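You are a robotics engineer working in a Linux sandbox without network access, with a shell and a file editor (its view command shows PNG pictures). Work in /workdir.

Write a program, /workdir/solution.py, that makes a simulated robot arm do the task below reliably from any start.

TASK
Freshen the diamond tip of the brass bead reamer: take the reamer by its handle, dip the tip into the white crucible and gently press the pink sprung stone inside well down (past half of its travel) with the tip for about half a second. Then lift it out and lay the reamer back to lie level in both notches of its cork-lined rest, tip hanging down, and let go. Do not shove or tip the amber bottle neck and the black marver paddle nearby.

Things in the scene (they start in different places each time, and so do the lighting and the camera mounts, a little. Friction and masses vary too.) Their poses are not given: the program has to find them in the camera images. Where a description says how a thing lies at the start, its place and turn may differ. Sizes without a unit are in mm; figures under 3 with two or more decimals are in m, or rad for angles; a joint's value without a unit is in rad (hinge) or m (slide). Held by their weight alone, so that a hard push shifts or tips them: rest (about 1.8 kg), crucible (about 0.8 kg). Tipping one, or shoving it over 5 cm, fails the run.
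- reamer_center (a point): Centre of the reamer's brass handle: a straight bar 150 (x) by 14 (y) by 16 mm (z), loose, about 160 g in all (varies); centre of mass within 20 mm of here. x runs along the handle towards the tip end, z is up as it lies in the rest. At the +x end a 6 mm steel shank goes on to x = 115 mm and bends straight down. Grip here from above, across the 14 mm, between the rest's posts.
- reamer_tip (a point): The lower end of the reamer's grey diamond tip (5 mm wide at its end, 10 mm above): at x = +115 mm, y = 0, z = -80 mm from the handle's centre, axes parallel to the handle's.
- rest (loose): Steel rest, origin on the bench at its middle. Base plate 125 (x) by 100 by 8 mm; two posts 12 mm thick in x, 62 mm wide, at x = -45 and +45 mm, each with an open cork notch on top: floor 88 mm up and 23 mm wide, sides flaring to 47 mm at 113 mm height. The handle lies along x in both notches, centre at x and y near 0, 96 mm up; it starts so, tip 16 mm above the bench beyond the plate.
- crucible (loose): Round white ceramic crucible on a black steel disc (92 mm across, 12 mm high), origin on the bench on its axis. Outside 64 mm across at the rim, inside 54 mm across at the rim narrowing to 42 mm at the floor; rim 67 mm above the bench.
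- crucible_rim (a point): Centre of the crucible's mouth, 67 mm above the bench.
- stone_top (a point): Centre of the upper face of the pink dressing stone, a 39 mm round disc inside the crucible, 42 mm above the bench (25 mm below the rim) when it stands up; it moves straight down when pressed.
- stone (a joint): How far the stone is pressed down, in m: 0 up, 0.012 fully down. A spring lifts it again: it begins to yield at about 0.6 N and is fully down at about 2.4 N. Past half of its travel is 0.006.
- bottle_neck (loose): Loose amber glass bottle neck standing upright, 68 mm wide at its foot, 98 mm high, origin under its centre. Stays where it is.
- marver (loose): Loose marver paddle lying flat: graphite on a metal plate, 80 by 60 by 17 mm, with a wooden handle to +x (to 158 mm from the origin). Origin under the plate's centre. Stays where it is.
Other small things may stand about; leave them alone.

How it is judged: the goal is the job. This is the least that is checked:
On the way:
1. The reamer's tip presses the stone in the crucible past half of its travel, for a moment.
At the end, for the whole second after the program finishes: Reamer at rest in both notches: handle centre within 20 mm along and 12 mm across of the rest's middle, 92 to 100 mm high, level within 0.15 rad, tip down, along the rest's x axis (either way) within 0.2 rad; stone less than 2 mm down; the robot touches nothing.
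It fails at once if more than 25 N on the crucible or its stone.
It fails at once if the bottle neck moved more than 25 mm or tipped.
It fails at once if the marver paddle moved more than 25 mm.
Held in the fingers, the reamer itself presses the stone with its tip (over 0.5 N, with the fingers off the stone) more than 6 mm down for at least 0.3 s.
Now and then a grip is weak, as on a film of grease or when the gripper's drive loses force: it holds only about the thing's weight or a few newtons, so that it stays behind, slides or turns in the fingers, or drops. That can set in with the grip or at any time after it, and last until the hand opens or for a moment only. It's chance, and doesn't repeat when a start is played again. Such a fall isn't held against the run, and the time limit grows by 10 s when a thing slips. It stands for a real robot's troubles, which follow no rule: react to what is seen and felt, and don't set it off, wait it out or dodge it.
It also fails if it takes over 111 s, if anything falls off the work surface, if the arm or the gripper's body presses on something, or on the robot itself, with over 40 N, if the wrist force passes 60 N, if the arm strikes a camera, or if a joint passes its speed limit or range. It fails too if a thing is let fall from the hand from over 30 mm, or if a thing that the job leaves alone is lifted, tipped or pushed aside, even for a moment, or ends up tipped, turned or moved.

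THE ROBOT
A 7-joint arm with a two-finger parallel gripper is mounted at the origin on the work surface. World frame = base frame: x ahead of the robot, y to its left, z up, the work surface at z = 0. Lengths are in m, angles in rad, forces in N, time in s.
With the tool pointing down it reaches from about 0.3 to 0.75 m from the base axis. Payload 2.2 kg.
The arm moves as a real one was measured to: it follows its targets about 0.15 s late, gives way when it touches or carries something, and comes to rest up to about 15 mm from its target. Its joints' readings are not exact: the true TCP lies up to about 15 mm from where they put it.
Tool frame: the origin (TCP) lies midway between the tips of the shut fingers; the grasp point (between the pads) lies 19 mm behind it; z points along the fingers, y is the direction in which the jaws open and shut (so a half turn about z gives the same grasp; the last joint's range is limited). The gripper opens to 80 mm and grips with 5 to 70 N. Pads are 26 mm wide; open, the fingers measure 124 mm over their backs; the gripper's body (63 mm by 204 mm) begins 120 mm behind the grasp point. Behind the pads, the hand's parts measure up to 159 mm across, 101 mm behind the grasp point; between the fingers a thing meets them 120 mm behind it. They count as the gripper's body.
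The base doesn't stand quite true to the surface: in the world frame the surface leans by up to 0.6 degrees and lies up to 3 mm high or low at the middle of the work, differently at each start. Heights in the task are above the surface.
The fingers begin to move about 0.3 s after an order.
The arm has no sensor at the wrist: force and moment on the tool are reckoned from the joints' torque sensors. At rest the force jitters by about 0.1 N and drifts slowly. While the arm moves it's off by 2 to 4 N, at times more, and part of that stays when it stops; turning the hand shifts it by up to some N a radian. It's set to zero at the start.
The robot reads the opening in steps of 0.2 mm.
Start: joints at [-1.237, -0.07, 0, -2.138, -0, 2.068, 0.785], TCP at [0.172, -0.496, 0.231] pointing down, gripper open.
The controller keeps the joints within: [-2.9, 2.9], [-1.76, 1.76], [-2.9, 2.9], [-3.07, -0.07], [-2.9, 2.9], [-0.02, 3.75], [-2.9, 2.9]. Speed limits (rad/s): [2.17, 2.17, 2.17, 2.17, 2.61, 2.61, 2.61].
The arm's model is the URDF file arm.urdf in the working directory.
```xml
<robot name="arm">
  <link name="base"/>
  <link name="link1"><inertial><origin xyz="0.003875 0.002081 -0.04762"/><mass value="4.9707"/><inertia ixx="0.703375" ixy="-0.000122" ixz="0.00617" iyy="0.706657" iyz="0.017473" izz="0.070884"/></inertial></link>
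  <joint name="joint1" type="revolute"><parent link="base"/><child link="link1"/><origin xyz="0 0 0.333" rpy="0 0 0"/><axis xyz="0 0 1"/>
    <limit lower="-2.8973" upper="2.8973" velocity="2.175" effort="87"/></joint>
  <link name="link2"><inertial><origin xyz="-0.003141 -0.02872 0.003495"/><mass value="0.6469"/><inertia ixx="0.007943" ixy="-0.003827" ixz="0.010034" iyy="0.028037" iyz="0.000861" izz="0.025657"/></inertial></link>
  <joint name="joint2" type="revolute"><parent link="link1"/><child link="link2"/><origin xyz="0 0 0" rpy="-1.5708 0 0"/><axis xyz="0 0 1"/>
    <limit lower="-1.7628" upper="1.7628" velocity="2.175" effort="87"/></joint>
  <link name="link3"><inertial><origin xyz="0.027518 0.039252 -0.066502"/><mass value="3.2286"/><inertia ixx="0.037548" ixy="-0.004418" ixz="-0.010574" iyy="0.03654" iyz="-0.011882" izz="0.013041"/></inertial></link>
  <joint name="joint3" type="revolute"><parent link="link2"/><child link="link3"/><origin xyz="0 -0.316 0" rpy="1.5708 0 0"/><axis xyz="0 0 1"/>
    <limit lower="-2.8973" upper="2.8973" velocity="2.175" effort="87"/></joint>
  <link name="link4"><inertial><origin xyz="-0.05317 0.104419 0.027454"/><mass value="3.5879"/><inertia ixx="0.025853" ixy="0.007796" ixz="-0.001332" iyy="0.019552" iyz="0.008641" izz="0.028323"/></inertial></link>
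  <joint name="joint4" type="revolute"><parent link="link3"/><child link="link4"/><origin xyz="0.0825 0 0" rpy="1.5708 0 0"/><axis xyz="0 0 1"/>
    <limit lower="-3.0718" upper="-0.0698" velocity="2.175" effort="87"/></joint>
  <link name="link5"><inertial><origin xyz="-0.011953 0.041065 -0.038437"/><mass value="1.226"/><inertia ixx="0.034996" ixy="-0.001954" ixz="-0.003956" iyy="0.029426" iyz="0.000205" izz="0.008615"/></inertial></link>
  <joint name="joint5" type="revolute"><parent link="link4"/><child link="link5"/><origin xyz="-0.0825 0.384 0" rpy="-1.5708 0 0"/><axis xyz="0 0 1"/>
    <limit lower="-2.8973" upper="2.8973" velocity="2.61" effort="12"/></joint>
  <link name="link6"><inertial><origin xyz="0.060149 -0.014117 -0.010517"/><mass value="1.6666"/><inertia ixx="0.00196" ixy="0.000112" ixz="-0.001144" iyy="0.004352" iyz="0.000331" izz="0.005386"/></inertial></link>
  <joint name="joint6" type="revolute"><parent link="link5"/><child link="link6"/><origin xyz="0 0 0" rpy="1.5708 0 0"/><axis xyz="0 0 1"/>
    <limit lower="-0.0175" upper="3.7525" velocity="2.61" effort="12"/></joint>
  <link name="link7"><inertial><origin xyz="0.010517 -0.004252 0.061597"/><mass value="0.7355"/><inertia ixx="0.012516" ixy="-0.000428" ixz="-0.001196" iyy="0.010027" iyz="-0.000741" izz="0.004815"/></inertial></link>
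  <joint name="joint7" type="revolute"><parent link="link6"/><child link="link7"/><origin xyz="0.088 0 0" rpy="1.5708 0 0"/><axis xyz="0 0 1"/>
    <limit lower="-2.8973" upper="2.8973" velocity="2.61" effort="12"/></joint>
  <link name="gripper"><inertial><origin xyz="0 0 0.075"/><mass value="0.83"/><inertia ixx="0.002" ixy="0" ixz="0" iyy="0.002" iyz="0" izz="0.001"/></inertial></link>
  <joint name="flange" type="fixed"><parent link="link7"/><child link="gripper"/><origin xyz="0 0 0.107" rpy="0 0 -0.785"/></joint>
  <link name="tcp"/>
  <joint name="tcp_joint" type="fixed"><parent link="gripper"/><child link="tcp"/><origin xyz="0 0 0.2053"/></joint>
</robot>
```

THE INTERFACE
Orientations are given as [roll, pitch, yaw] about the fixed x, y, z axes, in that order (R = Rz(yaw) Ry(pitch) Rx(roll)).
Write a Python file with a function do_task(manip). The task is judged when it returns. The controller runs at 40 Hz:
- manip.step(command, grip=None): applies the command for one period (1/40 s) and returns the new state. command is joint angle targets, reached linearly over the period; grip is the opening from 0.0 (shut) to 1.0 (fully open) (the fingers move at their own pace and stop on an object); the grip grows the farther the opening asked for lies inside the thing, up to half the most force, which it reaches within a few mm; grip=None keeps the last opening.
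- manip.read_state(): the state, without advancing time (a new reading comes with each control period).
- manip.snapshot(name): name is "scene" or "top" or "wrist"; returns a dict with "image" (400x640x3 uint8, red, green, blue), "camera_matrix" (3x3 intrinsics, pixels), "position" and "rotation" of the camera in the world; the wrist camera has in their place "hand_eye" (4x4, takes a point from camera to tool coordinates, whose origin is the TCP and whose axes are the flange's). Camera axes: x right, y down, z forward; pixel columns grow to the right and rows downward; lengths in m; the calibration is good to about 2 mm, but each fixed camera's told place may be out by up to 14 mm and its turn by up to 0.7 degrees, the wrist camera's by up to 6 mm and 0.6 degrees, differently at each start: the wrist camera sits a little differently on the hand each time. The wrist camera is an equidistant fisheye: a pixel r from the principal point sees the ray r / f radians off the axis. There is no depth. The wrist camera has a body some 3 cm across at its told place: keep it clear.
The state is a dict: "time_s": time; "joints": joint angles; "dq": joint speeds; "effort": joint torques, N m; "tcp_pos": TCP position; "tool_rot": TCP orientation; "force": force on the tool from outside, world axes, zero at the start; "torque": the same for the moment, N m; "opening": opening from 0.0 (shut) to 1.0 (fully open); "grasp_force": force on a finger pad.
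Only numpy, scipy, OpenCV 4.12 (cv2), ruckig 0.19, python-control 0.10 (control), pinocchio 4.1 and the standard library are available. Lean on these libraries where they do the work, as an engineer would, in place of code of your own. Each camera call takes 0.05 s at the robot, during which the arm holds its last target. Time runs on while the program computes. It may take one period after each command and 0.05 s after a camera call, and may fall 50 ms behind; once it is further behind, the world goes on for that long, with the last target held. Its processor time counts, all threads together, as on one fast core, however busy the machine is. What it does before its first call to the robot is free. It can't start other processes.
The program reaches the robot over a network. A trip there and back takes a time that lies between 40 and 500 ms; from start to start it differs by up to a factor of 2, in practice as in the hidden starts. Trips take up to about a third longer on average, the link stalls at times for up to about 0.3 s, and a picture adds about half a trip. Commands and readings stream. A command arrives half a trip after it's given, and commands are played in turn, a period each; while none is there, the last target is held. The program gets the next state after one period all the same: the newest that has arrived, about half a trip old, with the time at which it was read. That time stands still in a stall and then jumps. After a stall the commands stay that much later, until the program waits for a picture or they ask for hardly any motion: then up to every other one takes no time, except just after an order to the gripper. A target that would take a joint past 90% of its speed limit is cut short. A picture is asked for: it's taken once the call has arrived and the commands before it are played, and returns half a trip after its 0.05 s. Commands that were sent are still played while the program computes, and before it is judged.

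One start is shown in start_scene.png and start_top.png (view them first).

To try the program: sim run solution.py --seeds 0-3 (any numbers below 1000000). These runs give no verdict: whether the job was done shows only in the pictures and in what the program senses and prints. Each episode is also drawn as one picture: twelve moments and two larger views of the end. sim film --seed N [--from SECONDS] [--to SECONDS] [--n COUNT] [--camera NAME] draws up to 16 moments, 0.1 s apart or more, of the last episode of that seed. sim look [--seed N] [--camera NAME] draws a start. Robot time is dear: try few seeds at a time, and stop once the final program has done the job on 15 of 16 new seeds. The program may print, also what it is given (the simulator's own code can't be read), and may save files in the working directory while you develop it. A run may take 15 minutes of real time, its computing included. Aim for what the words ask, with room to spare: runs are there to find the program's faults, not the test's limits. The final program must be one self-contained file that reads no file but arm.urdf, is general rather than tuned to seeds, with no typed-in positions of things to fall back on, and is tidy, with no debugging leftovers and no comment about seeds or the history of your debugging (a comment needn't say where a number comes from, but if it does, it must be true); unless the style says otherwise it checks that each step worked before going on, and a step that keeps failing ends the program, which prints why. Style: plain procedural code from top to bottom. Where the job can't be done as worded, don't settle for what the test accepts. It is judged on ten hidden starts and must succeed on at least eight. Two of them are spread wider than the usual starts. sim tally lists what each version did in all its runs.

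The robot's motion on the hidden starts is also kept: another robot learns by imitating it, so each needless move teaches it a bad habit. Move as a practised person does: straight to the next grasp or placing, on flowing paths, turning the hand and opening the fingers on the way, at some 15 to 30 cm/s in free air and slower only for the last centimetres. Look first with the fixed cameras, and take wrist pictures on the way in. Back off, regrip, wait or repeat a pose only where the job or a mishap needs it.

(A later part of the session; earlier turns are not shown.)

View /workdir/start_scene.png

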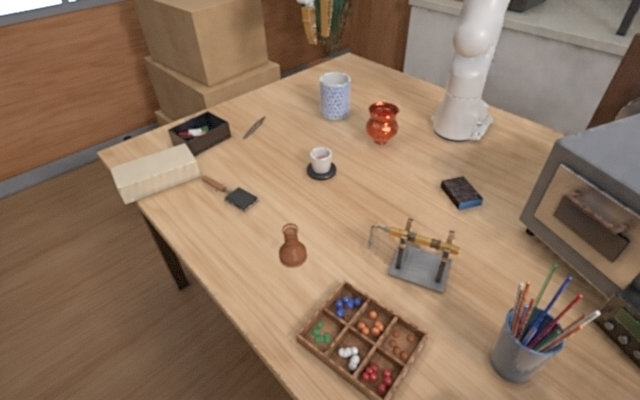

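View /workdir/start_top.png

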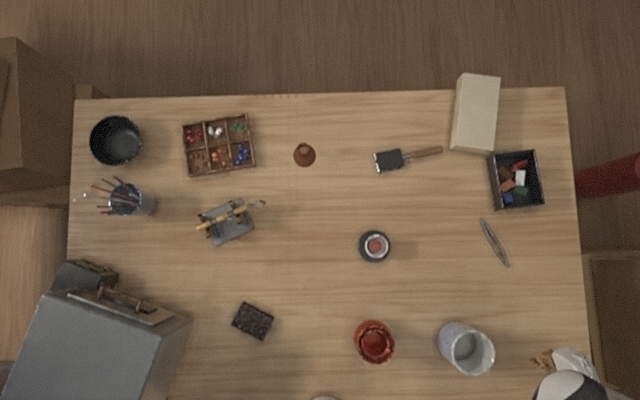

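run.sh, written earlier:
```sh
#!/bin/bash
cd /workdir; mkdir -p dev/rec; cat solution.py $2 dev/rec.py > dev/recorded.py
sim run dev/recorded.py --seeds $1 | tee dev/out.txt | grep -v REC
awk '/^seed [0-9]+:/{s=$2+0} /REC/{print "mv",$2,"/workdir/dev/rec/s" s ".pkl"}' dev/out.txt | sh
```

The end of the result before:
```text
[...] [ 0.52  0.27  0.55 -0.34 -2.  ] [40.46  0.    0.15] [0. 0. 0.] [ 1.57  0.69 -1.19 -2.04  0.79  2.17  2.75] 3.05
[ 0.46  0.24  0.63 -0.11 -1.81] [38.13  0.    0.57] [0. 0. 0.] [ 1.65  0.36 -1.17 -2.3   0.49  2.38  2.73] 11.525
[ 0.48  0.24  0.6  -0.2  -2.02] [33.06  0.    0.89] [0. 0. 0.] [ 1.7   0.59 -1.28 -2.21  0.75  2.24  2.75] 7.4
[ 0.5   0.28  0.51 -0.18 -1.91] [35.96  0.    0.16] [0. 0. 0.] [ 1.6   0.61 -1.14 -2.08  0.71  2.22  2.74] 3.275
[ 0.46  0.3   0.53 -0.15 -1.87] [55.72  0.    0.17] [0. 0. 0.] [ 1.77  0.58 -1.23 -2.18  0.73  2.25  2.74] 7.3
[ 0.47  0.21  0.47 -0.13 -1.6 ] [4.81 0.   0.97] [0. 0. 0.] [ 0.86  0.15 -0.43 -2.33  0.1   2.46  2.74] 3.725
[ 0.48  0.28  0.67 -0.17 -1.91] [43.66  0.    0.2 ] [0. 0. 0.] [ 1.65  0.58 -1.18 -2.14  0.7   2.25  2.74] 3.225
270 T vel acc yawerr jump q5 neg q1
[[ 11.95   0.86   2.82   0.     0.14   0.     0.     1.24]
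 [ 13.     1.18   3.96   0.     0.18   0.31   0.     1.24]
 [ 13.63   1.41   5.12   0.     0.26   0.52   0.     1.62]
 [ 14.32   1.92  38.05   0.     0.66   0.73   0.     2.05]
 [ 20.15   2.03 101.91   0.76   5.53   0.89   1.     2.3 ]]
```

```bash
cd /workdir; PYTHONPATH=dev python3 - <<'E'
from ed import *
R("    path, detour = [], np.zeros(7)  # how far the joints stray from their own straight line\n","    path = []\n")
R("        joints = reach_for(tool, start + change[9:] + 0.88 * detour)\n        detour = joints - start - change[9:]\n",'''        joints = start + change[9:]
        for _ in range(4):  # bend the joints' straight line to the tool's, damped near a singularity
            hand = jacobian(joints)
            joints += hand.T @ np.linalg.solve(hand @ hand.T + 0.03 * np.eye(6), tool_error(tool, joints))
''')
R('''        now = tool_pose(joints)
        error = np.r_[tool[:3, 3] - now[:3, 3], pin.log3(tool[:3, :3] @ now[:3, :3].T)]
''','''        error = tool_error(tool, joints)
''')
R("def solve_joints",'''def tool_error(tool, joints):
    now = tool_pose(joints)
    return np.r_[tool[:3, 3] - now[:3, 3], pin.log3(tool[:3, :3] @ now[:3, :3].T)]


def solve_joints''')
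R('''    return (joints is not None and room(joints).min() > 0.1 and abs(joints[4]) < 1.0
            and abs(joints[2]) < (2.0 if joints[1] > 0 else 0.5))''','''    return joints is not None and room(joints).min() > 0.1 and abs(joints[4]) < 1.2 and abs(joints[2]) < 1.65''')
B("            way = np.sign(wrist)","    return min(filter",'''            for stoop in (1, -1):
                way = np.sign(wrist)
                aside = [upright[0] + 1.1 * way * stoop, 0.6 * stoop, -1.2 * way * stoop, upright[3],
                         0.6 * way, upright[5], way * WRIST_RANGE]
                choices.append(solve_joints(tool, aside, locked=6))
''')
E
sed -i 's/abs(L\[:,0\]).max()\])/1000*max([0]+[.221-P[2] for P in (S.tool_pose(q)[:3,3] for q in L[n0:]) if min(np.hypot(*(P[:2]-e)) for e in (T[:2,3],PP))>.035]),1000*max(np.hypot(*(P[:2]-T[:2,3])) for P in (S.tool_pose(q)[:3,3] for q in L[:n0+25]) if P[2]<.11),-min(S.tool_pose(q)[2,3] for q in L[:n1])*1000])/; s/qg=rb.joints/qg=rb.joints; n0=len(L)/; s/sc.rest=R0$/sc.rest=R0; n1=len(L)/; s/P=S.on_stone(sc.crucible,y)@G/P=S.on_stone(sc.crucible,y)@G; PP=P[:2,3]/; s/neg q1/neg dip lateral lowest/' dev/t13.py dev/t13b.py; python3 dev/t13.py; python3 dev/t13b.py
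```

```text
[ 0.68  0.3   0.4  -0.07 -2.22] [4.88 0.08 0.1 ] [0.   0.08 0.  ] [ 0.28  0.79  0.2  -1.29 -0.16  2.06 -2.78] 8.175
[ 0.44  0.24  0.63 -0.32 -1.72] [4.88 0.   2.69] [0. 0. 0.] [ 1.66  0.25 -1.14 -2.36  0.36  2.43  2.75] 5.825
[ 0.55  0.29  0.43 -0.17 -1.99] [33.21  0.    0.15] [0. 0. 0.] [ 1.47  0.81 -1.14 -1.86  0.85  2.08  2.76] 2.15
[ 0.49  0.26  0.69 -0.26 -1.94] [32.49  0.    0.19] [0. 0. 0.] [ 1.61  0.57 -1.17 -2.13  0.7   2.25  2.74] 2.125
[ 0.51  0.17  0.55 -0.08 -2.03] [33.48  0.    0.2 ] [0. 0. 0.] [ 1.45  0.46 -1.15 -2.21  0.59  2.32  2.73] 2.5
[ 0.54  0.2   0.49 -0.22 -2.21] [33.26  0.    0.15] [0. 0. 0.] [ 1.5   0.8  -1.28 -2.04  0.91  2.09  2.75] 1.925
[ 0.52  0.17  0.61 -0.25 -2.21] [32.29  0.    0.18] [0. 0. 0.] [ 1.55  0.69 -1.3  -2.16  0.84  2.18  2.75] 1.775
[ 0.47  0.31  0.54 -0.08 -1.9 ] [31.88  0.    0.27] [0. 0. 0.] [ 1.72  0.65 -1.22 -2.11  0.78  2.2   2.75] 1.95
[ 0.54  0.36  0.5  -0.11 -1.87] [33.22  0.    0.18] [0. 0. 0.] [ 1.5   0.83 -1.1  -1.78  0.83  2.06  2.76] 2.3
[ 0.46  0.26  0.4  -0.1  -2.26] [32.94  0.    0.13] [0. 0. 0.] [ 0.51  0.15 -0.   -2.3  -0.    2.45 -2.73] 12.05
[ 0.51  0.17  0.66 -0.29 -2.07] [33.39  0.    0.19] [0. 0. 0.] [ 1.5   0.51 -1.2  -2.21  0.65  2.3   2.74] 2.075
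[ 0.51  0.18  0.61 -0.26 -1.92] [32.15  0.    0.53] [0. 0. 0.] [ 1.36  0.38 -1.04 -2.22  0.48  2.36  2.71] 2.0
[ 0.45  0.2   0.42 -0.18 -2.25] [32.78  0.25  1.37] [0.   0.   0.25] [-0.81  0.24  1.22 -2.39 -0.36  2.44 -2.57] 9.8
[ 0.49 -0.    0.56 -0.26 -2.04] [4.65 0.21 0.32] [0.   0.   0.21] [ 1.25  0.23 -1.24 -2.4   0.34  2.45  2.57] 4.95
[ 0.44  0.24  0.47 -0.13 -1.61] [33.5   0.    0.64] [0. 0. 0.] [ 1.74  0.31 -1.22 -2.35  0.45  2.41  2.59] 7.5
[ 0.53  0.07  0.41 -0.05 -2.21] [33.63  0.    0.31] [0. 0. 0.] [ 1.28  0.45 -1.16 -2.23  0.58  2.33  2.73] 6.075
270 T vel acc yawerr jump q5 neg dip lateral lowest
[[  12.24    0.89    2.95    0.      0.14    0.      0.      1.62    0.39
  -166.  ]
 [  13.57    1.17    3.92    0.      0.19    0.36    0.      1.7     0.54
  -166.  ]
 [  15.15    1.36    4.48    0.      0.24    0.57    1.      1.85    0.66
  -166.  ]
 [  16.68    1.71   32.76    0.      0.41    0.83    1.      3.95    2.97
  -145.23]
 [  25.1     1.73   33.63    0.25    2.69    1.14    1.     41.43  291.08
  -101.82]]
[ 0.48  0.28  0.65 -0.18 -1.83] [33.06  0.    0.27] [0. 0. 0.] [ 1.62  0.49 -1.12 -2.17  0.61  2.3   2.73] 2.375
[ 0.5   0.02  0.49 -0.36 -1.99] [4.06 0.   1.01] [0. 0. 0.] [ 1.04  0.16 -1.   -2.39  0.22  2.46  2.65] 5.6
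[ 0.49  0.26  0.54 -0.08 -1.79] [33.49  0.    0.42] [0. 0. 0.] [ 1.45  0.43 -0.99 -2.15  0.5   2.33  2.72] 2.8
[ 0.45  0.31  0.42 -0.37 -1.83] [32.32  0.    0.14] [0. 0. 0.] [ 1.79  0.57 -1.22 -2.17  0.72  2.25  2.74] 2.25
[ 0.49  0.3   0.5  -0.17 -1.94] [32.57  0.    0.17] [0. 0. 0.] [ 1.69  0.67 -1.22 -2.09  0.79  2.19  2.75] 2.2
[ 0.47  0.04  0.52 -0.29 -2.03] [31.97  0.14  3.05] [0.14 0.   0.11] [-1.15  0.08  1.23 -2.47 -0.12  2.49  2.84] 1.925
[ 0.51  0.3   0.5  -0.26 -2.  ] [33.23  0.    0.12] [0. 0. 0.] [ 1.63  0.8  -1.24 -1.99  0.89  2.09  2.75] 2.125
[ 0.49  0.23  0.64 -0.2  -2.01] [32.67  0.    0.17] [0. 0. 0.] [ 1.65  0.58 -1.24 -2.19  0.73  2.25  2.75] 2.0
[ 0.52  0.27  0.55 -0.34 -2.  ] [32.62  0.    0.18] [0. 0. 0.] [ 1.57  0.69 -1.19 -2.04  0.79  2.17  2.75] 2.05
[ 0.48  0.18  0.42 -0.18 -2.01] [33.97  0.    0.23] [0. 0. 0.] [ 1.64  0.42 -1.28 -2.32  0.59  2.35  2.75] 6.85
[ 0.46  0.24  0.63 -0.11 -1.81] [31.68  0.    0.35] [0. 0. 0.] [ 1.65  0.36 -1.17 -2.3   0.49  2.38  2.73] 2.025
[ 0.48  0.18  0.52 -0.37 -1.83] [31.8   0.    0.48] [0. 0. 0.] [ 1.52  0.29 -1.15 -2.34  0.4   2.42  2.7 ] 2.025
[ 0.48  0.24  0.6  -0.2  -2.02] [36.82  0.    2.87] [0. 0. 0.] [ 1.7   0.59 -1.28 -2.21  0.75  2.24  2.75] 12.9
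[ 0.5   0.28  0.51 -0.18 -1.91] [33.43  0.    0.18] [0. 0. 0.] [ 1.6   0.61 -1.14 -2.08  0.71  2.22  2.74] 2.25
[ 0.46  0.3   0.53 -0.15 -1.87] [31.63  0.    0.21] [0. 0. 0.] [ 1.77  0.58 -1.23 -2.18  0.73  2.25  2.74] 2.05
[ 0.47  0.21  0.47 -0.13 -1.6 ] [3.8  0.   0.97] [0. 0. 0.] [ 0.86  0.15 -0.43 -2.33  0.1   2.46  2.74] 3.05
[ 0.48  0.28  0.67 -0.17 -1.91] [32.06  0.    0.24] [0. 0. 0.] [ 1.65  0.58 -1.18 -2.14  0.7   2.25  2.74] 2.025
270 T vel acc yawerr jump q5 neg dip lateral lowest
[[  11.95    0.86    2.68    0.      0.14    0.      0.      1.64    0.37
  -166.  ]
 [  12.95    1.17    3.65    0.      0.18    0.31    0.      1.71    0.51
  -166.  ]
 [  13.63    1.35    4.41    0.      0.24    0.53    0.      1.85    0.56
  -165.44]
 [  14.03    1.71   32.55    0.      0.48    0.73    0.      4.23    0.83
  -132.35]
 [  17.48    1.82   36.82    0.14    3.05    0.89    1.     28.61  225.71
  -109.23]]
```

```bash
cd /workdir; PYTHONPATH=dev python3 - <<'E'
from ed import *
B("def choose_posture","    upright = np.array",'''def adjust_posture(tool, near):
    """Joints close to 'near' for a tool pose; None if out of reach. Where the last joint would
    run out of range, the elbow swings aside by as much as is needed."""
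    joints = solve_joints(tool, near)
    if joints is not None and abs(joints[6]) > WRIST_RANGE:
        return solve_joints(tool, np.r_[near[:6], np.copysign(WRIST_RANGE, joints[6])], locked=6)
    return joints


def choose_posture(tool, start):
    """Comfortable joints for a tool pose that are easily reached from start; None if there are none."""
    choices = [solve_joints(tool, start, locked=2)]
''')
B("            for stoop in (1, -1):","    return min(filter",'''            way, stoop = np.sign(wrist), 1 if upright[1] > -0.15 else -1
            aside = [upright[0] + 1.1 * way * stoop, 0.6 * stoop, -1.2 * way * stoop, upright[3],
                     0.6 * way, upright[5], way * WRIST_RANGE]
            choices.append(solve_joints(tool, aside, locked=6))
''')
R("""            hand = jacobian(joints)
            joints += hand.T @ np.linalg.solve(hand @ hand.T + 0.03 * np.eye(6), tool_error(tool, joints))""","""            hand, error = ERROR_WEIGHTS @ jacobian(joints), ERROR_WEIGHTS @ tool_error(tool, joints)
            joints += hand.T @ np.linalg.solve(hand @ hand.T + 0.01 * np.eye(6), error)""")
R("RAMP_TIME = 0.55\n","\nERROR_WEIGHTS = np.diag([1, 1, 3, 0.4, 0.4, 0.4])  # on a path, the height matters most\nRAMP_TIME = 0.55\n")
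R("    path = []\n","    path = [start]\n")
R('''WRIST_STOP)])
    return path''','''WRIST_STOP)])
    stretch = max((abs(np.diff(path, axis=0)) / (0.7 * DT * MODEL.velocityLimit)).max(), 1)
    last = len(path) - 1
    return make_interp_spline(range(last + 1), path, k=1)(np.linspace(0, last, round(last * stretch) + 1)[1:])''')
R("from scipy.spatial","from scipy.interpolate import make_interp_spline\nfrom scipy.spatial")
B("        periods = max(","        if empty_handed","        send(robot, joints)\n")
R("share * step / periods","share * step")
B("    posture = choose_posture(raised(tool, 0.035)",'        print("the fingers met','''    posture = adjust_posture(raised(tool, 0.035), robot.joints)
    if not move(robot, leg(raised(tool, 0.045), 0.14, posture), leg(raised(tool, 0.012), 0.12), leg(tool, SLOW),
                force_limit=14):
''')
R("choose_posture(raised(astride","adjust_posture(raised(astride")
B("            posture = choose_posture(raised(tool, 0.12 -","        if abs(lean) > 0.2",'''            posture = adjust_posture(raised(tool, REST_HEIGHT + 0.035 - CARRY_HEIGHT), scene.posture)
            if posture is not None and room(posture).min() > 0.1 and abs(posture - scene.posture).max() < 1.3:
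                break
''')
B("    start = robot.joints if scene.posture",'    travel(robot, raised(scene.rest, height)','''    if scene.posture is None:
        scene.posture = choose_posture(raised(scene.rest, REST_HEIGHT + 0.035) @ inverse(GRASP), robot.joints)
    if scene.posture is None:
        raise RuntimeError("the rest is out of reach")
''')
R('''    robot.grip = SHUT
    view = wrist_view(robot, settle=0.65)
    if robot''','''    if in_rest:
        scene.posture = robot.joints
    robot.grip = SHUT
    view = wrist_view(robot, settle=0.65)
    if robot''')
E
sed -i 's/S.choose_posture(S.raised(T,.035)/S.adjust_posture(S.raised(T,.035)/; s/S.choose_posture(S.raised(T,.04),rb.joints)/S.adjust_posture(S.raised(T,.035),sc.posture)/; s/qg=rb.joints;/qg=sc.posture=rb.joints;/; s/jump=abs(p-rb.joints).max()/jump=abs(p-rb.joints).max() if p is not None else 9/' dev/t13.py dev/t13b.py; python3 dev/t13.py; python3 dev/t13b.py
```

```text
[ 0.48 -0.01  0.    0.49 -0.36  0.   -2.21] the rest is out of reach
[ 0.45  0.02  0.    0.52 -0.29  0.   -2.26] the rest is out of reach
[ 0.45  0.13  0.    0.62 -0.37  0.   -2.08] the rest is out of reach
[ 0.45  0.2   0.42 -0.18 -2.25] [5.67 0.23 1.78] [0.   0.   0.23] [ 2.33 -0.24 -1.92 -2.39 -0.36  2.44 -2.57] 16.775
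[ 0.49 -0.    0.56 -0.26 -2.04] [4.01 0.22 0.32] [0.   0.   0.22] [ 1.25  0.23 -1.24 -2.4   0.34  2.45  2.57] 4.25
[ 0.43  0.28  0.63 -0.11 -1.93] [30.22  0.    0.2 ] [0. 0. 0.] [ 1.94  0.61 -1.39 -2.3   0.8   2.24  2.73] 31.575
267 T vel acc yawerr jump q5 neg dip lateral lowest
[[  12.32    0.9     3.01    0.      0.14    0.      0.      1.75    0.34
  -166.  ]
 [  14.45    1.2     4.21    0.      0.16    0.39    0.      1.75    0.47
  -166.  ]
 [  16.67    1.41    5.76    0.      0.21    0.59    1.      1.75    0.54
  -166.  ]
 [  26.94    1.52   12.49    0.      0.38    0.85    1.      1.77    0.63
  -166.  ]
 [  81.88    1.57   30.22    0.23    1.78    1.15    1.      2.36    2.6
  -123.56]]
[ 0.5   0.08  0.68 -0.3  -1.92] [6.16 0.   2.62] [0. 0. 0.] [-1.81 -0.25  1.97 -2.37  0.36  2.43  2.6 ] 13.825
[ 0.5   0.02  0.49 -0.36 -1.99] [4.14 0.   1.01] [0. 0. 0.] [ 1.04  0.16 -1.   -2.39  0.22  2.46  2.65] 5.6
[ 0.47  0.04  0.52 -0.29 -2.03] [16.8   0.22  0.16] [0.22 0.   0.14] [ 1.84 -0.14 -1.77 -2.47 -0.22  2.48  2.84] 11.225
270 T vel acc yawerr jump q5 neg dip lateral lowest
[[  11.95    0.87    2.79    0.      0.13    0.      0.      1.75    0.34
  -166.  ]
 [  13.12    1.17    3.97    0.      0.15    0.36    0.      1.75    0.48
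  -166.  ]
 [  13.9     1.4     5.74    0.      0.21    0.6     0.      1.75    0.54
  -166.  ]
 [  31.89    1.52   16.68    0.      0.41    0.77    0.      1.79    0.62
  -166.  ]
 [  54.77    1.55   24.26    0.22    2.62    0.89    1.      2.2     6.15
  -156.45]]
```

```bash
cd /workdir; PYTHONPATH=dev python3 - <<'E'
from ed import *
B("    stretch = max(","\n\n\ndef empty_handed",'''    return paced(path)''')
R("def plan(",'''def paced(path):
    """The path after its first point, smoothly slowed wherever a joint would near its speed limit."""
    haste = (abs(np.diff(path, axis=0)) / (0.65 * DT * MODEL.velocityLimit)).max(1)
    periods = np.r_[0, np.cumsum(uniform_filter1d(maximum_filter1d(np.maximum(haste, 1), 7), 7))]
    return make_interp_spline(periods, path, k=1)(np.linspace(0, periods[-1], round(periods[-1]) + 1)[1:])


def plan(''')
R("from scipy.spatial","from scipy.ndimage import maximum_filter1d, uniform_filter1d\nfrom scipy.spatial")
R("0.01 * np.eye(6)","0.025 * np.eye(6)")
R("    return joints is not None and room(joints).min() > 0.1 and abs(joints[4]) < 1.2 and abs(joints[2]) < 1.65","    return (joints is not None and room(joints).min() > 0.1 and abs(joints[4]) < 1.2\n            and abs(joints[2]) < (2.1 if joints[1] > 0 else 1.6))")
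B("def adjust_posture","\n\ndef choose_posture",'''def adjust_posture(tool, near):
    """Joints close to 'near' for a tool pose; None if out of reach. Where the last joint would
    run out of range, the elbow swings a little further aside if that helps."""
    joints = solve_joints(tool, near)
    if joints is not None and abs(joints[6]) > WRIST_RANGE:
        aside = solve_joints(tool, np.r_[near[:6], np.copysign(WRIST_RANGE, joints[6])], locked=6)
        if aside is not None and abs(aside - near).max() < 0.8:
            return aside
    return joints
''')
R("way * WRIST_RANGE]","way * (WRIST_RANGE - 0.06)]")
R("> -0.15 else","> -0.2 else")
E
python3 dev/t13.py; python3 dev/t13b.py
```

```text
[ 0.64  0.21  0.46 -0.03 -1.86] [3.91 0.12 0.11] [0.   0.12 0.  ] [ 0.71  0.6  -0.47 -1.68  0.32  2.2   2.76] 9.425
[ 0.46  0.22  0.69 -0.19 -1.62] [4.28 0.29 0.42] [0.26 0.   0.29] [ 2.43 -0.26 -2.   -2.35 -0.37  2.43  2.84] 2.625
[ 0.49 -0.    0.56 -0.26 -2.04] [4.67 0.22 0.33] [0.   0.   0.22] [ 1.25  0.23 -1.24 -2.4   0.34  2.45  2.57] 4.95
270 T vel acc yawerr jump q5 neg dip lateral lowest
[[  12.34    0.88    2.88    0.      0.13    0.      0.      1.73    0.38
  -166.  ]
 [  14.16    1.22    4.02    0.      0.16    0.45    0.      1.74    0.53
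  -166.  ]
 [  15.28    1.41    4.64    0.      0.2     0.65    1.      1.75    0.61
  -166.  ]
 [  16.99    1.42    5.81    0.      0.33    0.86    1.      1.79    1.22
  -166.  ]
 [  25.1     1.42    8.73    0.29    0.72    1.02    1.      2.01    4.39
  -166.  ]]
[ 0.47  0.21  0.4  -0.31 -1.64] [4.53 0.33 0.61] [0.33 0.   0.31] [ 2.4  -0.32 -1.97 -2.33 -0.44  2.4   2.84] 2.65
[ 0.47  0.04  0.52 -0.29 -2.03] [3.85 0.17 0.16] [0.17 0.   0.17] [ 1.91 -0.1  -1.83 -2.47 -0.16  2.49  2.84] 2.375
270 T vel acc yawerr jump q5 neg dip lateral lowest
[[  12.03    0.86    2.75    0.      0.13    0.      0.      1.73    0.37
  -166.  ]
 [  13.09    1.23    3.83    0.      0.15    0.42    0.      1.74    0.5
  -166.  ]
 [  13.78    1.41    4.91    0.      0.17    0.66    0.      1.75    0.56
  -166.  ]
 [  14.28    1.42    5.71    0.      0.33    0.86    0.      1.83    0.66
  -166.  ]
 [  16.8     1.42    6.49    0.33    0.61    0.97    1.      1.98    7.68
  -166.  ]]
```

```bash
cd /workdir; PYTHONPATH=dev python3 - <<'E'
from ed import *
R("adjust_posture(raised(tool, 0.035), robot.joints)","adjust_posture(raised(tool, 0.035), scene.posture if in_rest else robot.joints)")
R("adjust_posture(raised(astride, 0.04), robot.joints)","adjust_posture(raised(astride, 0.04), scene.posture)")
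R("roll_upright(robot, reamer)","roll_upright(robot, scene, reamer)")
R("    legs = [leg(raised(touch, 0.05), BRISK), leg(","    legs = [leg(raised(touch, 0.05), BRISK, adjust_posture(raised(touch, 0.05), posture)),\n            leg(")
E
sed -i 's/S.adjust_posture(S.raised(T,.035),rb.joints)/S.adjust_posture(S.raised(T,.035),sc.posture)/; s/S.move(rb,S.leg(P,.2))/S.move(rb,S.leg(S.raised(P,.05),.2,S.adjust_posture(S.raised(P,.05),p)),S.leg(P,.2))/' dev/t13.py dev/t13b.py; python3 dev/t13.py; python3 dev/t13b.py;  dev/run.sh 40-45
```

```text
[ 0.64  0.21  0.46 -0.03 -1.86] [3.61 0.07 0.11] [0.   0.07 0.  ] [ 0.71  0.6  -0.47 -1.68  0.32  2.2   2.76] 7.15
[ 0.49 -0.    0.56 -0.26 -2.04] [4.67 0.22 0.33] [0.   0.   0.22] [ 1.25  0.23 -1.24 -2.4   0.34  2.45  2.57] 4.95
270 T vel acc yawerr jump q5 neg dip lateral lowest
[[  12.34    0.88    2.88    0.      0.13    0.      0.      1.73    0.37
  -166.  ]
 [  14.1     1.22    4.      0.      0.16    0.43    0.      1.74    0.52
  -166.  ]
 [  15.3     1.41    4.6     0.      0.19    0.66    1.      1.75    0.61
  -166.  ]
 [  17.02    1.42    5.63    0.      0.33    0.88    1.      1.8     1.16
  -166.  ]
 [  25.1     1.42    8.73    0.22    0.72    1.03    1.      1.99    5.57
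  -166.  ]]
[ 0.47  0.04  0.52 -0.29 -2.03] [5.03 0.14 0.15] [0.   0.   0.14] [ 1.44  0.12 -1.34 -2.47  0.19  2.49  2.76] 11.925
270 T vel acc yawerr jump q5 neg dip lateral lowest
[[  12.01    0.86    2.75    0.      0.13    0.      0.      1.73    0.36
  -166.  ]
 [  13.07    1.23    3.83    0.      0.15    0.41    0.      1.74    0.5
  -166.  ]
 [  13.78    1.41    4.88    0.      0.17    0.67    0.      1.75    0.56
  -166.  ]
 [  14.35    1.42    5.54    0.      0.26    0.87    0.      1.82    0.67
  -166.  ]
 [  16.8     1.42    6.      0.14    0.59    0.99    1.      2.06    8.85
  -166.  ]]
seed 40: ran (24.6 s, 0.84 s of it while the program computed)
  peaks (forces smoothed over 0.04 s; joint_speed as a share of its limit): {'wrist_N': 4.46, 'joint_speed': 0.64}
  printed:
    fingers [0.1, -4.0, 3.9, 7.6, -3.2, -2.3] 0.81
    rest [553.9, 169.0, 0.2, 0.0, 0.0, -1897.1] 0.88
    lying side 0 marks 0.94 [[60.0, 40.0], [51.0, 35.0], [51.0, 35.0]] [3.0, 0.6, 0.3, 0.0, 0.0, 11.0] 0.72
    track [2.1, -1.4, -1.2, 4.3, 8.4, 2.9] 35.0
    grasp [ 1.28  0.52 -1.04 -2.07  0.59  2.26  2.57] [-2.7, -0.6, -3.3, -4.3, 8.4, 0.5] 0.75
    held marks 0.84 [-0.0, -0.0, -0.0, 0.0, 34.9, 0.2] 0.8
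    crucible [541.7, -234.3, 7.5, -28.5, -9.9, 0.1] 0.94
    held marks 1.00 [0.1, -0.1, -0.1, 0.0, -23.2, -1.6] 0.8
    crucible [541.6, -229.7, 6.3, -20.7, -9.4, 0.1] 0.91
    tip [-1.2, 0.3, 32.8, -18.9, 15.5, -2098.1] 0
    the stone is seen 13.9 mm down
    held marks 0.74 [-0.1, -0.0, -0.0, -0.0, 44.8, -1.3] 0.79
    rest [554.8, 166.8, -2.2, 0.0, 0.0, -1892.1] 0.95
    rest [554.3, 167.2, 0.6, 0.0, 0.0, -1901.6] 0.95
    lying side 0 marks 0.72 [[54.0, 35.0], [47.0, 32.0], [47.0, 33.0]] [3.1, 4.1, -0.4, 0.0, 0.0, -36.2] 0.61
    done: the stone was pressed and the reamer lies in its rest
seed 41: ran (24.97 s, 0.88 s of it while the program computed)
  peaks (forces smoothed over 0.04 s; joint_speed as a share of its limit): {'wrist_N': 3.36, 'joint_speed': 0.6}
  printed:
    fingers [3.9, 0.5, -5.2, -3.0, -6.8, 1.4] 0.88
    rest [540.4, 171.5, -4.0, 0.0, 0.0, -1809.2] 0.84
    lying side 0 marks 0.92 [[54.0, 36.0], [53.0, 34.0], [53.0, 34.0]] [5.5, -6.1, 5.4, 0.0, 0.0, -10.0] 0.73
    track [2.0, -1.2, -0.8, 4.0, 7.8, 2.5] 34.99
    grasp [ 1.31  0.43 -1.04 -2.15  0.51  2.31  2.56] [-3.6, -0.5, -3.6, -3.9, 7.9, 13.4] 0.74
    held marks 0.76 [-0.0, 0.0, -0.1, 0.0, -3.5, -7.3] 0.74
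    crucible [591.3, -305.2, 10.2, -32.3, -11.7, 0.2] 0.96
    held marks 0.73 [-0.1, -0.0, -0.1, 0.2, -36.1, -10.6] 0.76
    crucible [592.1, -300.0, 9.1, -28.0, -12.6, 0.2] 0.97
    tip [-3.5, 0.0, 31.1, -19.7, 26.9, -1813.1] 0
    the stone is seen 10.3 mm down
    held marks 0.79 [-0.0, 0.1, -0.0, 0.0, -1.8, -9.5] 0.79
    rest [539.1, 170.6, -9.5, 0.0, 0.0, -1816.5] 0.89
    rest [538.2, 171.3, -6.8, 0.0, 0.0, -1805.2] 0.89
    lying side 0 marks 0.89 [[56.0, 33.0], [53.0, 35.0], [52.0, 35.0]] [3.1, 2.2, 7.0, 0.0, 0.0, -1.4] 0.81
    done: the stone was pressed and the reamer lies in its rest
seed 42: ran (23.22 s, 0.78 s of it while the program computed)
  peaks (forces smoothed over 0.04 s; joint_speed as a share of its limit): {'wrist_N': 4.32, 'joint_speed': 0.32}
  printed:
    fingers [0.5, -1.4, -1.2, -3.6, 2.0, -4.5] 0.8
    rest [499.5, 170.0, 2.0, 0.0, 0.0, -1389.1] 0.93
    lying side 0 marks 0.69 [[55.0, 36.0], [47.0, 31.0], [47.0, 31.0]] [-6.4, 0.0, -1.1, 0.0, 0.0, 5.9] 0.68
    track [0.6, -0.2, -0.7, -0.1, -1.5, 3.9] 35.0
    grasp [ 0.34  0.15  0.   -2.29 -0.    2.43  2.51] [-2.9, -1.2, -1.3, 0.0, -1.5, 19.8] 0.69
    held marks 0.80 [-0.0, 0.1, 0.0, -0.0, -6.6, 2.5] 0.67
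    crucible [637.5, -253.2, 7.6, -25.3, -5.5, 0.1] 0.93
    held marks 0.73 [-0.0, 0.0, 0.0, 0.0, -34.5, -0.9] 0.64
    crucible [637.5, -248.1, 6.2, -19.8, -8.7, 0.1] 0.87
    tip [-1.5, -0.6, 31.0, -5.7, 22.0, -1391.4] 0
    the stone is seen 10.5 mm down
    held marks 0.77 [0.0, 0.2, -0.0, -0.0, -26.5, 3.4] 0.63
    rest [501.7, 167.7, 2.8, 0.0, 0.0, -1388.0] 0.84
    rest [500.1, 168.7, 3.9, 0.0, 0.0, -1398.5] 0.89
    lying side 0 marks 1.00 [[51.0, 36.0], [44.0, 33.0], [43.0, 33.0]] [1.7, 1.9, -1.7, 0.0, 0.0, 0.4] 0.65
    done: the stone was pressed and the reamer lies in its rest
seed 43: ran (21.77 s, 0.88 s of it while the program computed)
  peaks (forces smoothed over 0.04 s; joint_speed as a share of its limit): {'wrist_N': 5.07, 'joint_speed': 0.32}
  printed:
    fingers [5.4, 0.8, -2.1, -4.7, 2.3, 2.7] 0.88
    rest [474.4, 22.7, -1.1, 0.0, 0.0, -1277.8] 0.8
    lying side 0 marks 0.89 [[61.0, 39.0], [55.0, 37.0], [55.0, 37.0]] [0.1, -2.6, 3.0, 0.0, 0.0, 6.3] 0.75
    track [-0.3, -0.5, -0.4, -0.4, 1.8, 0.1] 35.0
    grasp [ 0.06  0.   -0.01 -2.48  0.    2.48  2.1 ] [-2.1, 0.0, -2.8, 0.4, 1.8, -0.9] 0.8
    held marks 0.97 [0.0, 0.4, -0.1, 0.0, -17.8, -4.6] 0.81
    crucible [570.3, -319.1, 8.7, -32.1, -9.3, 0.1] 1.0
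    held marks 0.97 [0.0, 0.1, -0.1, 0.0, -53.8, -1.8] 0.83
    crucible [571.2, -313.4, 7.9, -24.9, -11.3, 0.1] 0.92
    tip [-2.5, -1.1, 30.3, -5.5, 25.3, -1278.0] 0
    the stone is seen 10.2 mm down
    held marks 0.76 [0.0, 0.0, -0.1, 0.0, -33.9, -1.2] 0.73
    rest [474.7, 19.8, -1.2, 0.0, 0.0, -1274.2] 0.84
    rest [474.5, 21.7, -4.2, 0.0, 0.0, -1292.7] 0.87
    lying side 0 marks 0.81 [[60.0, 38.0], [54.0, 37.0], [54.0, 37.0]] [2.5, 0.2, 6.1, 0.0, 0.0, 7.8] 0.66
    done: the stone was pressed and the reamer lies in its rest
seed 44: ran (27.58 s, 0.98 s of it while the program computed)
  peaks (forces smoothed over 0.04 s; joint_speed as a share of its limit): {'wrist_N': 3.31, 'joint_speed': 0.33}
  printed:
    fingers [0.1, -3.0, -4.7, -2.6, -7.3, -1.7] 0.95
    rest [559.8, 44.4, -7.0, 0.0, 0.0, -1168.9] 0.85
    lying side 0 marks 0.81 [[67.0, 48.0], [60.0, 43.0], [60.0, 43.0]] [-7.1, 0.6, 2.8, 0.0, 0.0, 0.3] 0.67
    track [-0.7, -0.2, -0.8, 0.5, -1.2, 3.1] 34.99
    grasp [ 0.09  0.23 -0.   -2.17  0.    2.41  2.04] [-2.2, -0.4, -2.1, -0.5, -1.2, 7.2] 0.77
    the reamer has slipped out of the fingers
    rest [559.5, 44.2, -7.0, 0.0, 0.0, -1171.2] 0.82
    lying side 0 marks 0.69 [[63.0, 46.0], [58.0, 43.0], [58.0, 43.0]] [-6.8, 3.3, 2.0, 0.0, 0.0, 5.1] 0.66
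    track [0.1, 0.1, -0.8, -0.1, -0.4, 3.8] 35.0
    grasp [ 0.09  0.24 -0.   -2.17  0.    2.41  2.04] [-2.9, 0.2, -1.3, 0.1, -0.4, 5.5] 0.75
    held marks 1.00 [0.0, -0.2, 0.0, -0.0, -11.3, 0.2] 0.8
    crucible [657.1, -197.9, 6.0, -34.8, -16.9, 0.3] 1.0
    held marks 0.87 [0.1, -0.3, 0.0, 0.1, -45.9, -2.2] 0.77
    crucible [657.1, -193.5, 4.8, -26.1, -20.8, 0.3] 0.88
    tip [-3.2, 2.2, 31.2, -21.7, 27.7, -1574.3] 0
    the stone is seen 8.3 mm down
    held marks 0.87 [0.0, -0.3, 0.0, 0.1, -56.2, -2.5] 0.77
    crucible [657.1, -193.4, 4.8, -24.4, -20.4, 0.2] 0.86
    tip [-3.2, 2.2, 27.0, -20.7, 26.0, -1574.3] 0
    the stone is seen 11.2 mm down
    held marks 0.74 [0.1, 0.0, 0.0, 0.1, -20.1, -6.9] 0.77
    rest [560.2, 41.6, -3.3, 0.0, 0.0, -1169.3] 0.79
    rest [559.1, 44.4, -7.2, 0.0, 0.0, -1180.4] 0.93
    lying side 0 marks 0.94 [[59.0, 42.0], [52.0, 39.0], [52.0, 38.0]] [2.4, -0.3, 3.0, 0.0, 0.0, -1.9] 0.68
    done: the stone was pressed and the reamer lies in its rest
seed 45: ran (22.48 s, 0.73 s of it while the program computed)
  peaks (forces smoothed over 0.04 s; joint_speed as a share of its limit): {'wrist_N': 4.07, 'joint_speed': 0.33}
  printed:
    fingers [-1.2, 0.4, 1.1, -3.9, 4.8, 1.6] 0.84
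    rest [465.2, 209.9, -0.3, 0.0, 0.0, -1285.3] 0.96
    lying side 0 marks 0.58 [[57.0, 35.0], [51.0, 32.0], [51.0, 31.0]] [0.7, 0.1, 1.8, 0.0, 0.0, -6.4] 0.58
    track [0.5, -0.3, -0.6, 0.0, -0.2, 4.0] 35.0
    grasp [ 0.41  0.1   0.01 -2.35 -0.    2.45  2.5 ] [-2.3, -0.3, -2.4, -0.0, -0.2, 5.1] 0.71
    held marks 0.73 [-0.0, 0.2, 0.0, 0.0, -4.9, -4.3] 0.77
    crucible [611.0, -127.0, 7.1, -18.0, -13.2, 0.1] 0.93
    held marks 0.76 [-0.0, 0.1, 0.0, 0.1, -30.9, -4.8] 0.77
    crucible [610.3, -122.7, 5.7, -11.1, -10.9, 0.1] 0.86
    tip [-1.9, -0.5, 31.1, -8.1, 14.4, -1287.3] 0
    the stone is seen 11.9 mm down
    held marks 0.76 [-0.1, 0.2, 0.0, 0.0, -19.5, -3.0] 0.79
    rest [467.0, 208.0, -1.2, 0.0, 0.0, -1301.1] 0.9
    rest [465.4, 210.3, -2.5, 0.0, 0.0, -1293.4] 0.95
    lying side 0 marks 0.81 [[58.0, 36.0], [51.0, 34.0], [52.0, 34.0]] [0.8, 0.4, -0.1, 0.0, 0.0, 5.1] 0.62
    done: the stone was pressed and the reamer lies in its rest
seed 40 drawn, picture: /workdir/pics/film_28_40.png
seed 41 drawn, picture: /workdir/pics/film_28_41.png
seed 42 drawn, picture: /workdir/pics/film_28_42.png
seed 43 drawn, picture: /workdir/pics/film_28_43.png
seed 44 drawn, picture: /workdir/pics/film_28_44.png
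seed 45 drawn, picture: /workdir/pics/film_28_45.png
6 run
```

```bash
cd /workdir; PYTHONPATH=dev python3 - <<'E'
from ed import *
R("key=lambda side: scores[side].max())","key=lambda side: scores[side].max() - 3 * abs(side))")
R("give=0.05","give=0.075"); R("give=0.08","give=0.11")
R("STROKE = 0.013 ","STROKE = 0.0145")
E
cat > dev/inj_drop.py <<'E'

_send = send
_c = dict(n=0, armed=None)
def send(robot, joints):
    p = tool_pose(joints)[:3, 3]; g = robot.grip
    if g == SHUT and _c['armed'] is None: _c['armed'] = p
    if g == SHUT and _c['n'] < 14 and (_c['n'] or np.linalg.norm((p - _c['armed'])[:2]) > 0.16):
        _c['n'] += 1; robot.grip = 0.24
    _send(robot, joints); robot.grip = g
E
cat > dev/inj_turn.py <<'E'

_send, _take = send, take
_c = dict(k=0)
def take(robot, scene, reamer, side, in_rest):
    _c['k'] += 1
    return _take(robot, scene, reamer, side, in_rest)
def send(robot, joints):
    g = robot.grip
    if g == SHUT and _c['k'] == 1 and (tool_pose(joints)[2, 3] > 0.17 or 'on' in _c):
        _c['on'] = _c.get('on', 0) + 1; robot.grip = 0.170
        if _c['on'] % 40 == 0: print('loose', robot.state['grasp_force'], robot.state['opening'])
    _send(robot, joints); robot.grip = g
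E
dev/run.sh 7-8 dev/inj_drop.py; dev/run.sh 9 dev/inj_turn.py
```

```text
seed 7: ran (53.88 s, 1.61 s of it while the program computed)
  peaks (forces smoothed over 0.04 s; joint_speed as a share of its limit): {'wrist_N': 2.51, 'joint_speed': 0.57}
  printed:
    fingers [0.6, -1.0, -2.1, -1.4, -6.6, -4.0] 0.85
    rest [566.2, 197.2, 2.3, 0.0, 0.0, -1758.1] 0.81
    lying side 0 marks 0.81 [[62.0, 41.0], [58.0, 39.0], [58.0, 39.0]] [-2.4, -1.8, -1.1, 0.0, 0.0, -8.6] 0.66
    track [0.7, -0.0, -1.3, 1.4, 3.4, 2.1] 35.0
    grasp [ 0.97  0.41 -0.67 -2.01  0.34  2.31  2.67] [-2.1, -0.4, -1.1, -1.3, 3.4, 9.2] 0.75
    the reamer has slipped out of the fingers
    fallen [534.0, -117.0, 0.0, 0.0, 0.0, -1570.8] 0.67
    lying side -1 marks 0.78 [[36.0, 19.0], [32.0, 18.0], [52.0, 18.0]] [-35.8, -5.1, -2.7, 0.0, 0.0, 37.7] 0.55
    track [1.4, 1.4, -1.2, 0.2, 2.9, 3.8] 34.97
    grasp [-0.18  0.35  0.02 -2.24 -0.02  2.59  2.18] [-7.5, -0.2, -15.7, -0.1, 2.9, 10.1] 0.66
    held marks 0.69 [0.1, 0.4, 0.0, 0.0, -5.6, -7.5] 0.69
    rest [567.1, 196.0, 0.6, 0.0, 0.0, -1766.5] 0.8
    rest [566.5, 196.8, 0.8, 0.0, 0.0, -1756.4] 0.8
    lying side -1 marks 0.75 [[59.0, 38.0], [54.0, 38.0], [73.0, 38.0]] [3.0, -0.1, 0.2, 0.0, 0.0, -7.2] 0.63
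    rest [565.1, 197.8, -1.9, 0.0, 0.0, -1759.2] 0.75
    lying side 0 marks 0.75 [[60.0, 39.0], [54.0, 41.0], [54.0, 37.0]] [2.7, -4.6, 2.9, 0.0, 0.0, 66.6] 0.63
    track [0.7, -0.0, -1.3, 1.1, 3.6, 2.2] 35.0
    grasp [ 0.97  0.39 -0.66 -2.03  0.33  2.32  2.6 ] [-2.4, -0.4, -0.8, -1.1, 3.6, 4.5] 0.71
    held marks 0.82 [0.1, 0.1, -0.1, 0.0, 0.6, 0.1] 0.8
    crucible [487.5, -283.4, 2.4, -22.1, -13.4, 0.1] 0.96
    held marks 0.79 [0.1, -0.0, -0.1, -0.0, -26.7, 0.7] 0.79
    crucible [487.2, -277.4, 1.8, -12.8, -12.7, 0.1] 0.88
    tip [-1.2, -2.8, 29.9, -15.1, 5.6, -1760.5] 0
    the stone is seen 13.8 mm down
    held marks 0.59 [0.1, 0.3, -0.1, 0.0, -23.6, -3.6] 0.75
    rest [567.5, 195.9, -1.7, 0.0, 0.0, -1753.4] 0.82
    rest [566.4, 196.7, -0.0, 0.0, 0.0, -1760.3] 0.8
    lying side 0 marks 0.78 [[59.0, 39.0], [55.0, 39.0], [54.0, 39.0]] [1.8, 0.2, 1.0, 0.0, 0.0, -4.2] 0.68
    done: the stone was pressed and the reamer lies in its rest
seed 8: ran (61.33 s, 1.74 s of it while the program computed)
  peaks (forces smoothed over 0.04 s; joint_speed as a share of its limit): {'wrist_N': 5.14, 'joint_speed': 0.38}
  printed:
    fingers [0.2, -1.3, -1.9, -4.8, 3.4, 3.5] 0.93
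    rest [551.6, 203.9, -6.0, 0.0, 0.0, -1316.3] 0.84
    lying side 0 marks 1.00 [[64.0, 44.0], [62.0, 43.0], [62.0, 42.0]] [6.4, -2.8, 4.4, 0.0, 0.0, -2.3] 0.76
    track [0.6, 0.2, -1.0, 0.0, 0.4, 1.9] 34.99
    grasp [ 0.34  0.29  0.   -2.08 -0.    2.37  2.45] [-2.8, -0.5, -2.6, -0.0, 0.4, 8.5] 0.78
    the reamer has slipped out of the fingers
    fallen [423.0, -72.0, 0.0, 0.0, 0.0, 1466.1] 0.57
    lying side 0 marks 0.69 [[34.0, 45.0], [31.0, 40.0], [31.0, 40.0]] [-14.5, 1.8, 12.1, 0.0, 0.0, -3077.8] 0.59
    lying side 1 marks 0.92 [[54.0, 42.0], [68.0, 39.0], [50.0, 39.0]] [-3.7, -0.5, 4.1, 0.0, 0.0, -2.9] 0.75
    the grip feels weak
    track [-0.0, -0.1, -0.3, 1.4, 0.0, 3.6] 35.0
    grasp [-0.18  0.07  0.01 -2.62 -0.    2.69  2.22] [-5.5, -0.4, -15.8, -1.4, 0.0, 3.0] 0.77
    held marks 0.79 [0.2, 0.2, -0.0, 0.0, -23.1, -2.2] 0.81
    rest [553.0, 201.9, -9.5, 0.0, 0.0, -1314.1] 0.84
    rest [551.7, 203.9, -7.7, 0.0, 0.0, -1323.3] 0.93
    lying side 1 marks 0.69 [[65.0, 45.0], [81.0, 44.0], [61.0, 44.0]] [2.9, 0.5, 6.5, 0.0, 0.0, 3.6] 0.73
    rest [552.1, 203.8, -6.9, 0.0, 0.0, -1322.7] 0.91
    lying side 0 marks 0.97 [[64.0, 43.0], [60.0, 43.0], [60.0, 43.0]] [2.2, 2.5, 4.5, 0.0, 0.0, 4.3] 0.64
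    track [0.7, 0.5, -0.7, -0.6, 1.0, 1.8] 35.0
    grasp [ 0.35  0.31  0.   -2.06 -0.    2.36  2.45] [-2.6, -0.5, -1.4, 0.6, 1.0, 10.0] 0.68
    held marks 0.87 [-0.1, 0.2, 0.1, 0.0, -3.7, -2.2] 0.77
    crucible [453.6, -292.1, 4.8, -26.2, -3.1, 0.0] 0.98
    held marks 0.84 [-0.1, 0.3, 0.0, 0.1, -42.8, -4.1] 0.82
    crucible [454.9, -287.4, 3.4, -18.3, -4.6, 0.0] 0.9
    tip [-0.8, -0.8, 30.2, -0.0, 16.3, -1322.1] 0
    the stone is seen 11.4 mm down
    held marks 0.81 [-0.0, 0.3, 0.0, 0.0, -6.3, -7.6] 0.9
    rest [553.0, 201.9, -9.0, 0.0, 0.0, -1317.3] 0.83
    rest [551.8, 203.6, -7.0, 0.0, 0.0, -1322.7] 0.93
    lying side 0 marks 0.92 [[65.0, 46.0], [61.0, 46.0], [61.0, 45.0]] [2.2, 1.1, 4.1, 0.0, 0.0, -5.7] 0.77
    done: the stone was pressed and the reamer lies in its rest
seed 7 drawn, picture: /workdir/pics/film_30_7.png
seed 8 drawn, picture: /workdir/pics/film_30_8.png
2 run
seed 9: ran (39.83 s, 1.45 s of it while the program computed)
  peaks (forces smoothed over 0.04 s; joint_speed as a share of its limit): {'wrist_N': 3.64, 'joint_speed': 0.29}
  printed:
    fingers [1.6, 3.2, -2.6, -2.8, 5.7, -1.4] 0.84
    rest [619.2, 93.1, -3.4, 0.0, 0.0, -1322.6] 0.99
    lying side 0 marks 0.92 [[56.0, 36.0], [48.0, 31.0], [48.0, 30.0]] [2.2, 1.7, 2.2, 0.0, 0.0, -2.0] 0.69
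    track [-0.6, 0.4, -0.9, -0.2, -1.2, 3.5] 34.99
    grasp [ 0.15  0.4  -0.   -1.9   0.    2.31  2.26] [-2.5, 0.3, -4.4, 0.2, -1.2, 2.4] 0.76
    loose 2.354499064385891 0.16956521739130434
    loose 2.3529667407274246 0.16956521739130434
    held marks 0.72 [0.0, -0.1, 0.1, 0.0, -1.5, -2.6] 0.7
    crucible [436.9, -316.9, 6.2, -33.5, 6.2, -0.1] 0.96
    loose 2.3529230430722237 0.16956521739130434
    loose 2.3527365177869797 0.16956521739130434
    held marks 0.64 [-0.0, -0.1, 0.0, 0.3, -120.0, -5.8] 0.63
    slipped [-3.7, 0.2, -5.9, 0.5, -120.5, -4.1] 0.72
    the reamer has shifted in the fingers
    crucible [438.4, -311.5, 4.7, -25.2, 1.7, -0.0] 0.87
    tip [0.1, -7.9, 40.5, 4.6, -95.9, -1329.5] 0
    the stone is seen 1.6 mm down
    loose 2.3711322247982025 0.16956521739130434
    loose 2.3651083186268806 0.16956521739130434
    loose 2.36355297267437 0.16956521739130434
    held marks 0.69 [0.0, -0.0, 0.0, 0.0, 48.3, 0.8] 0.78
    rest [619.7, 91.6, -4.1, 0.0, 0.0, -1328.9] 0.97
    loose 2.3623012751340866 0.16956521739130434
    loose 2.3620841279625893 0.16956521739130434
    rest [619.4, 92.1, -2.3, 0.0, 0.0, -1329.1] 0.91
    lying side 0 marks 0.69 [[57.0, 36.0], [49.0, 32.0], [49.0, 32.0]] [3.9, -0.2, -0.8, 0.0, 0.0, -2.3] 0.55
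    track [0.1, 0.6, -1.0, -0.4, -0.3, 3.4] 35.0
    grasp [ 0.14  0.4  -0.   -1.91  0.    2.31  2.26] [-4.4, -0.0, -1.9, 0.4, -0.4, 0.5] 0.66
    held marks 0.71 [0.1, 0.2, 0.0, 0.0, -17.9, -1.4] 0.71
    crucible [436.8, -316.9, 6.0, -31.3, 5.5, -0.1] 0.91
    held marks 0.79 [0.1, 0.2, -0.0, 0.1, -37.7, -3.9] 0.81
    crucible [438.4, -311.4, 4.5, -23.3, 0.4, -0.0] 0.88
    tip [-0.7, -0.8, 29.4, 4.2, 21.2, -1329.0] 0
    the stone is seen 11.5 mm down
    held marks 0.79 [0.1, 0.2, -0.0, 0.0, -26.8, -1.9] 0.8
    rest [619.7, 91.5, -4.4, 0.0, 0.0, -1329.5] 0.94
    rest [618.8, 93.2, -1.4, 0.0, 0.0, -1325.0] 0.95
    lying side 0 marks 0.86 [[58.0, 37.0], [49.0, 33.0], [49.0, 33.0]] [3.4, -0.0, -1.0, 0.0, 0.0, -8.6] 0.57
    done: the stone was pressed and the reamer lies in its rest
seed 9 drawn, picture: /workdir/pics/film_31_9.png
1 run
```

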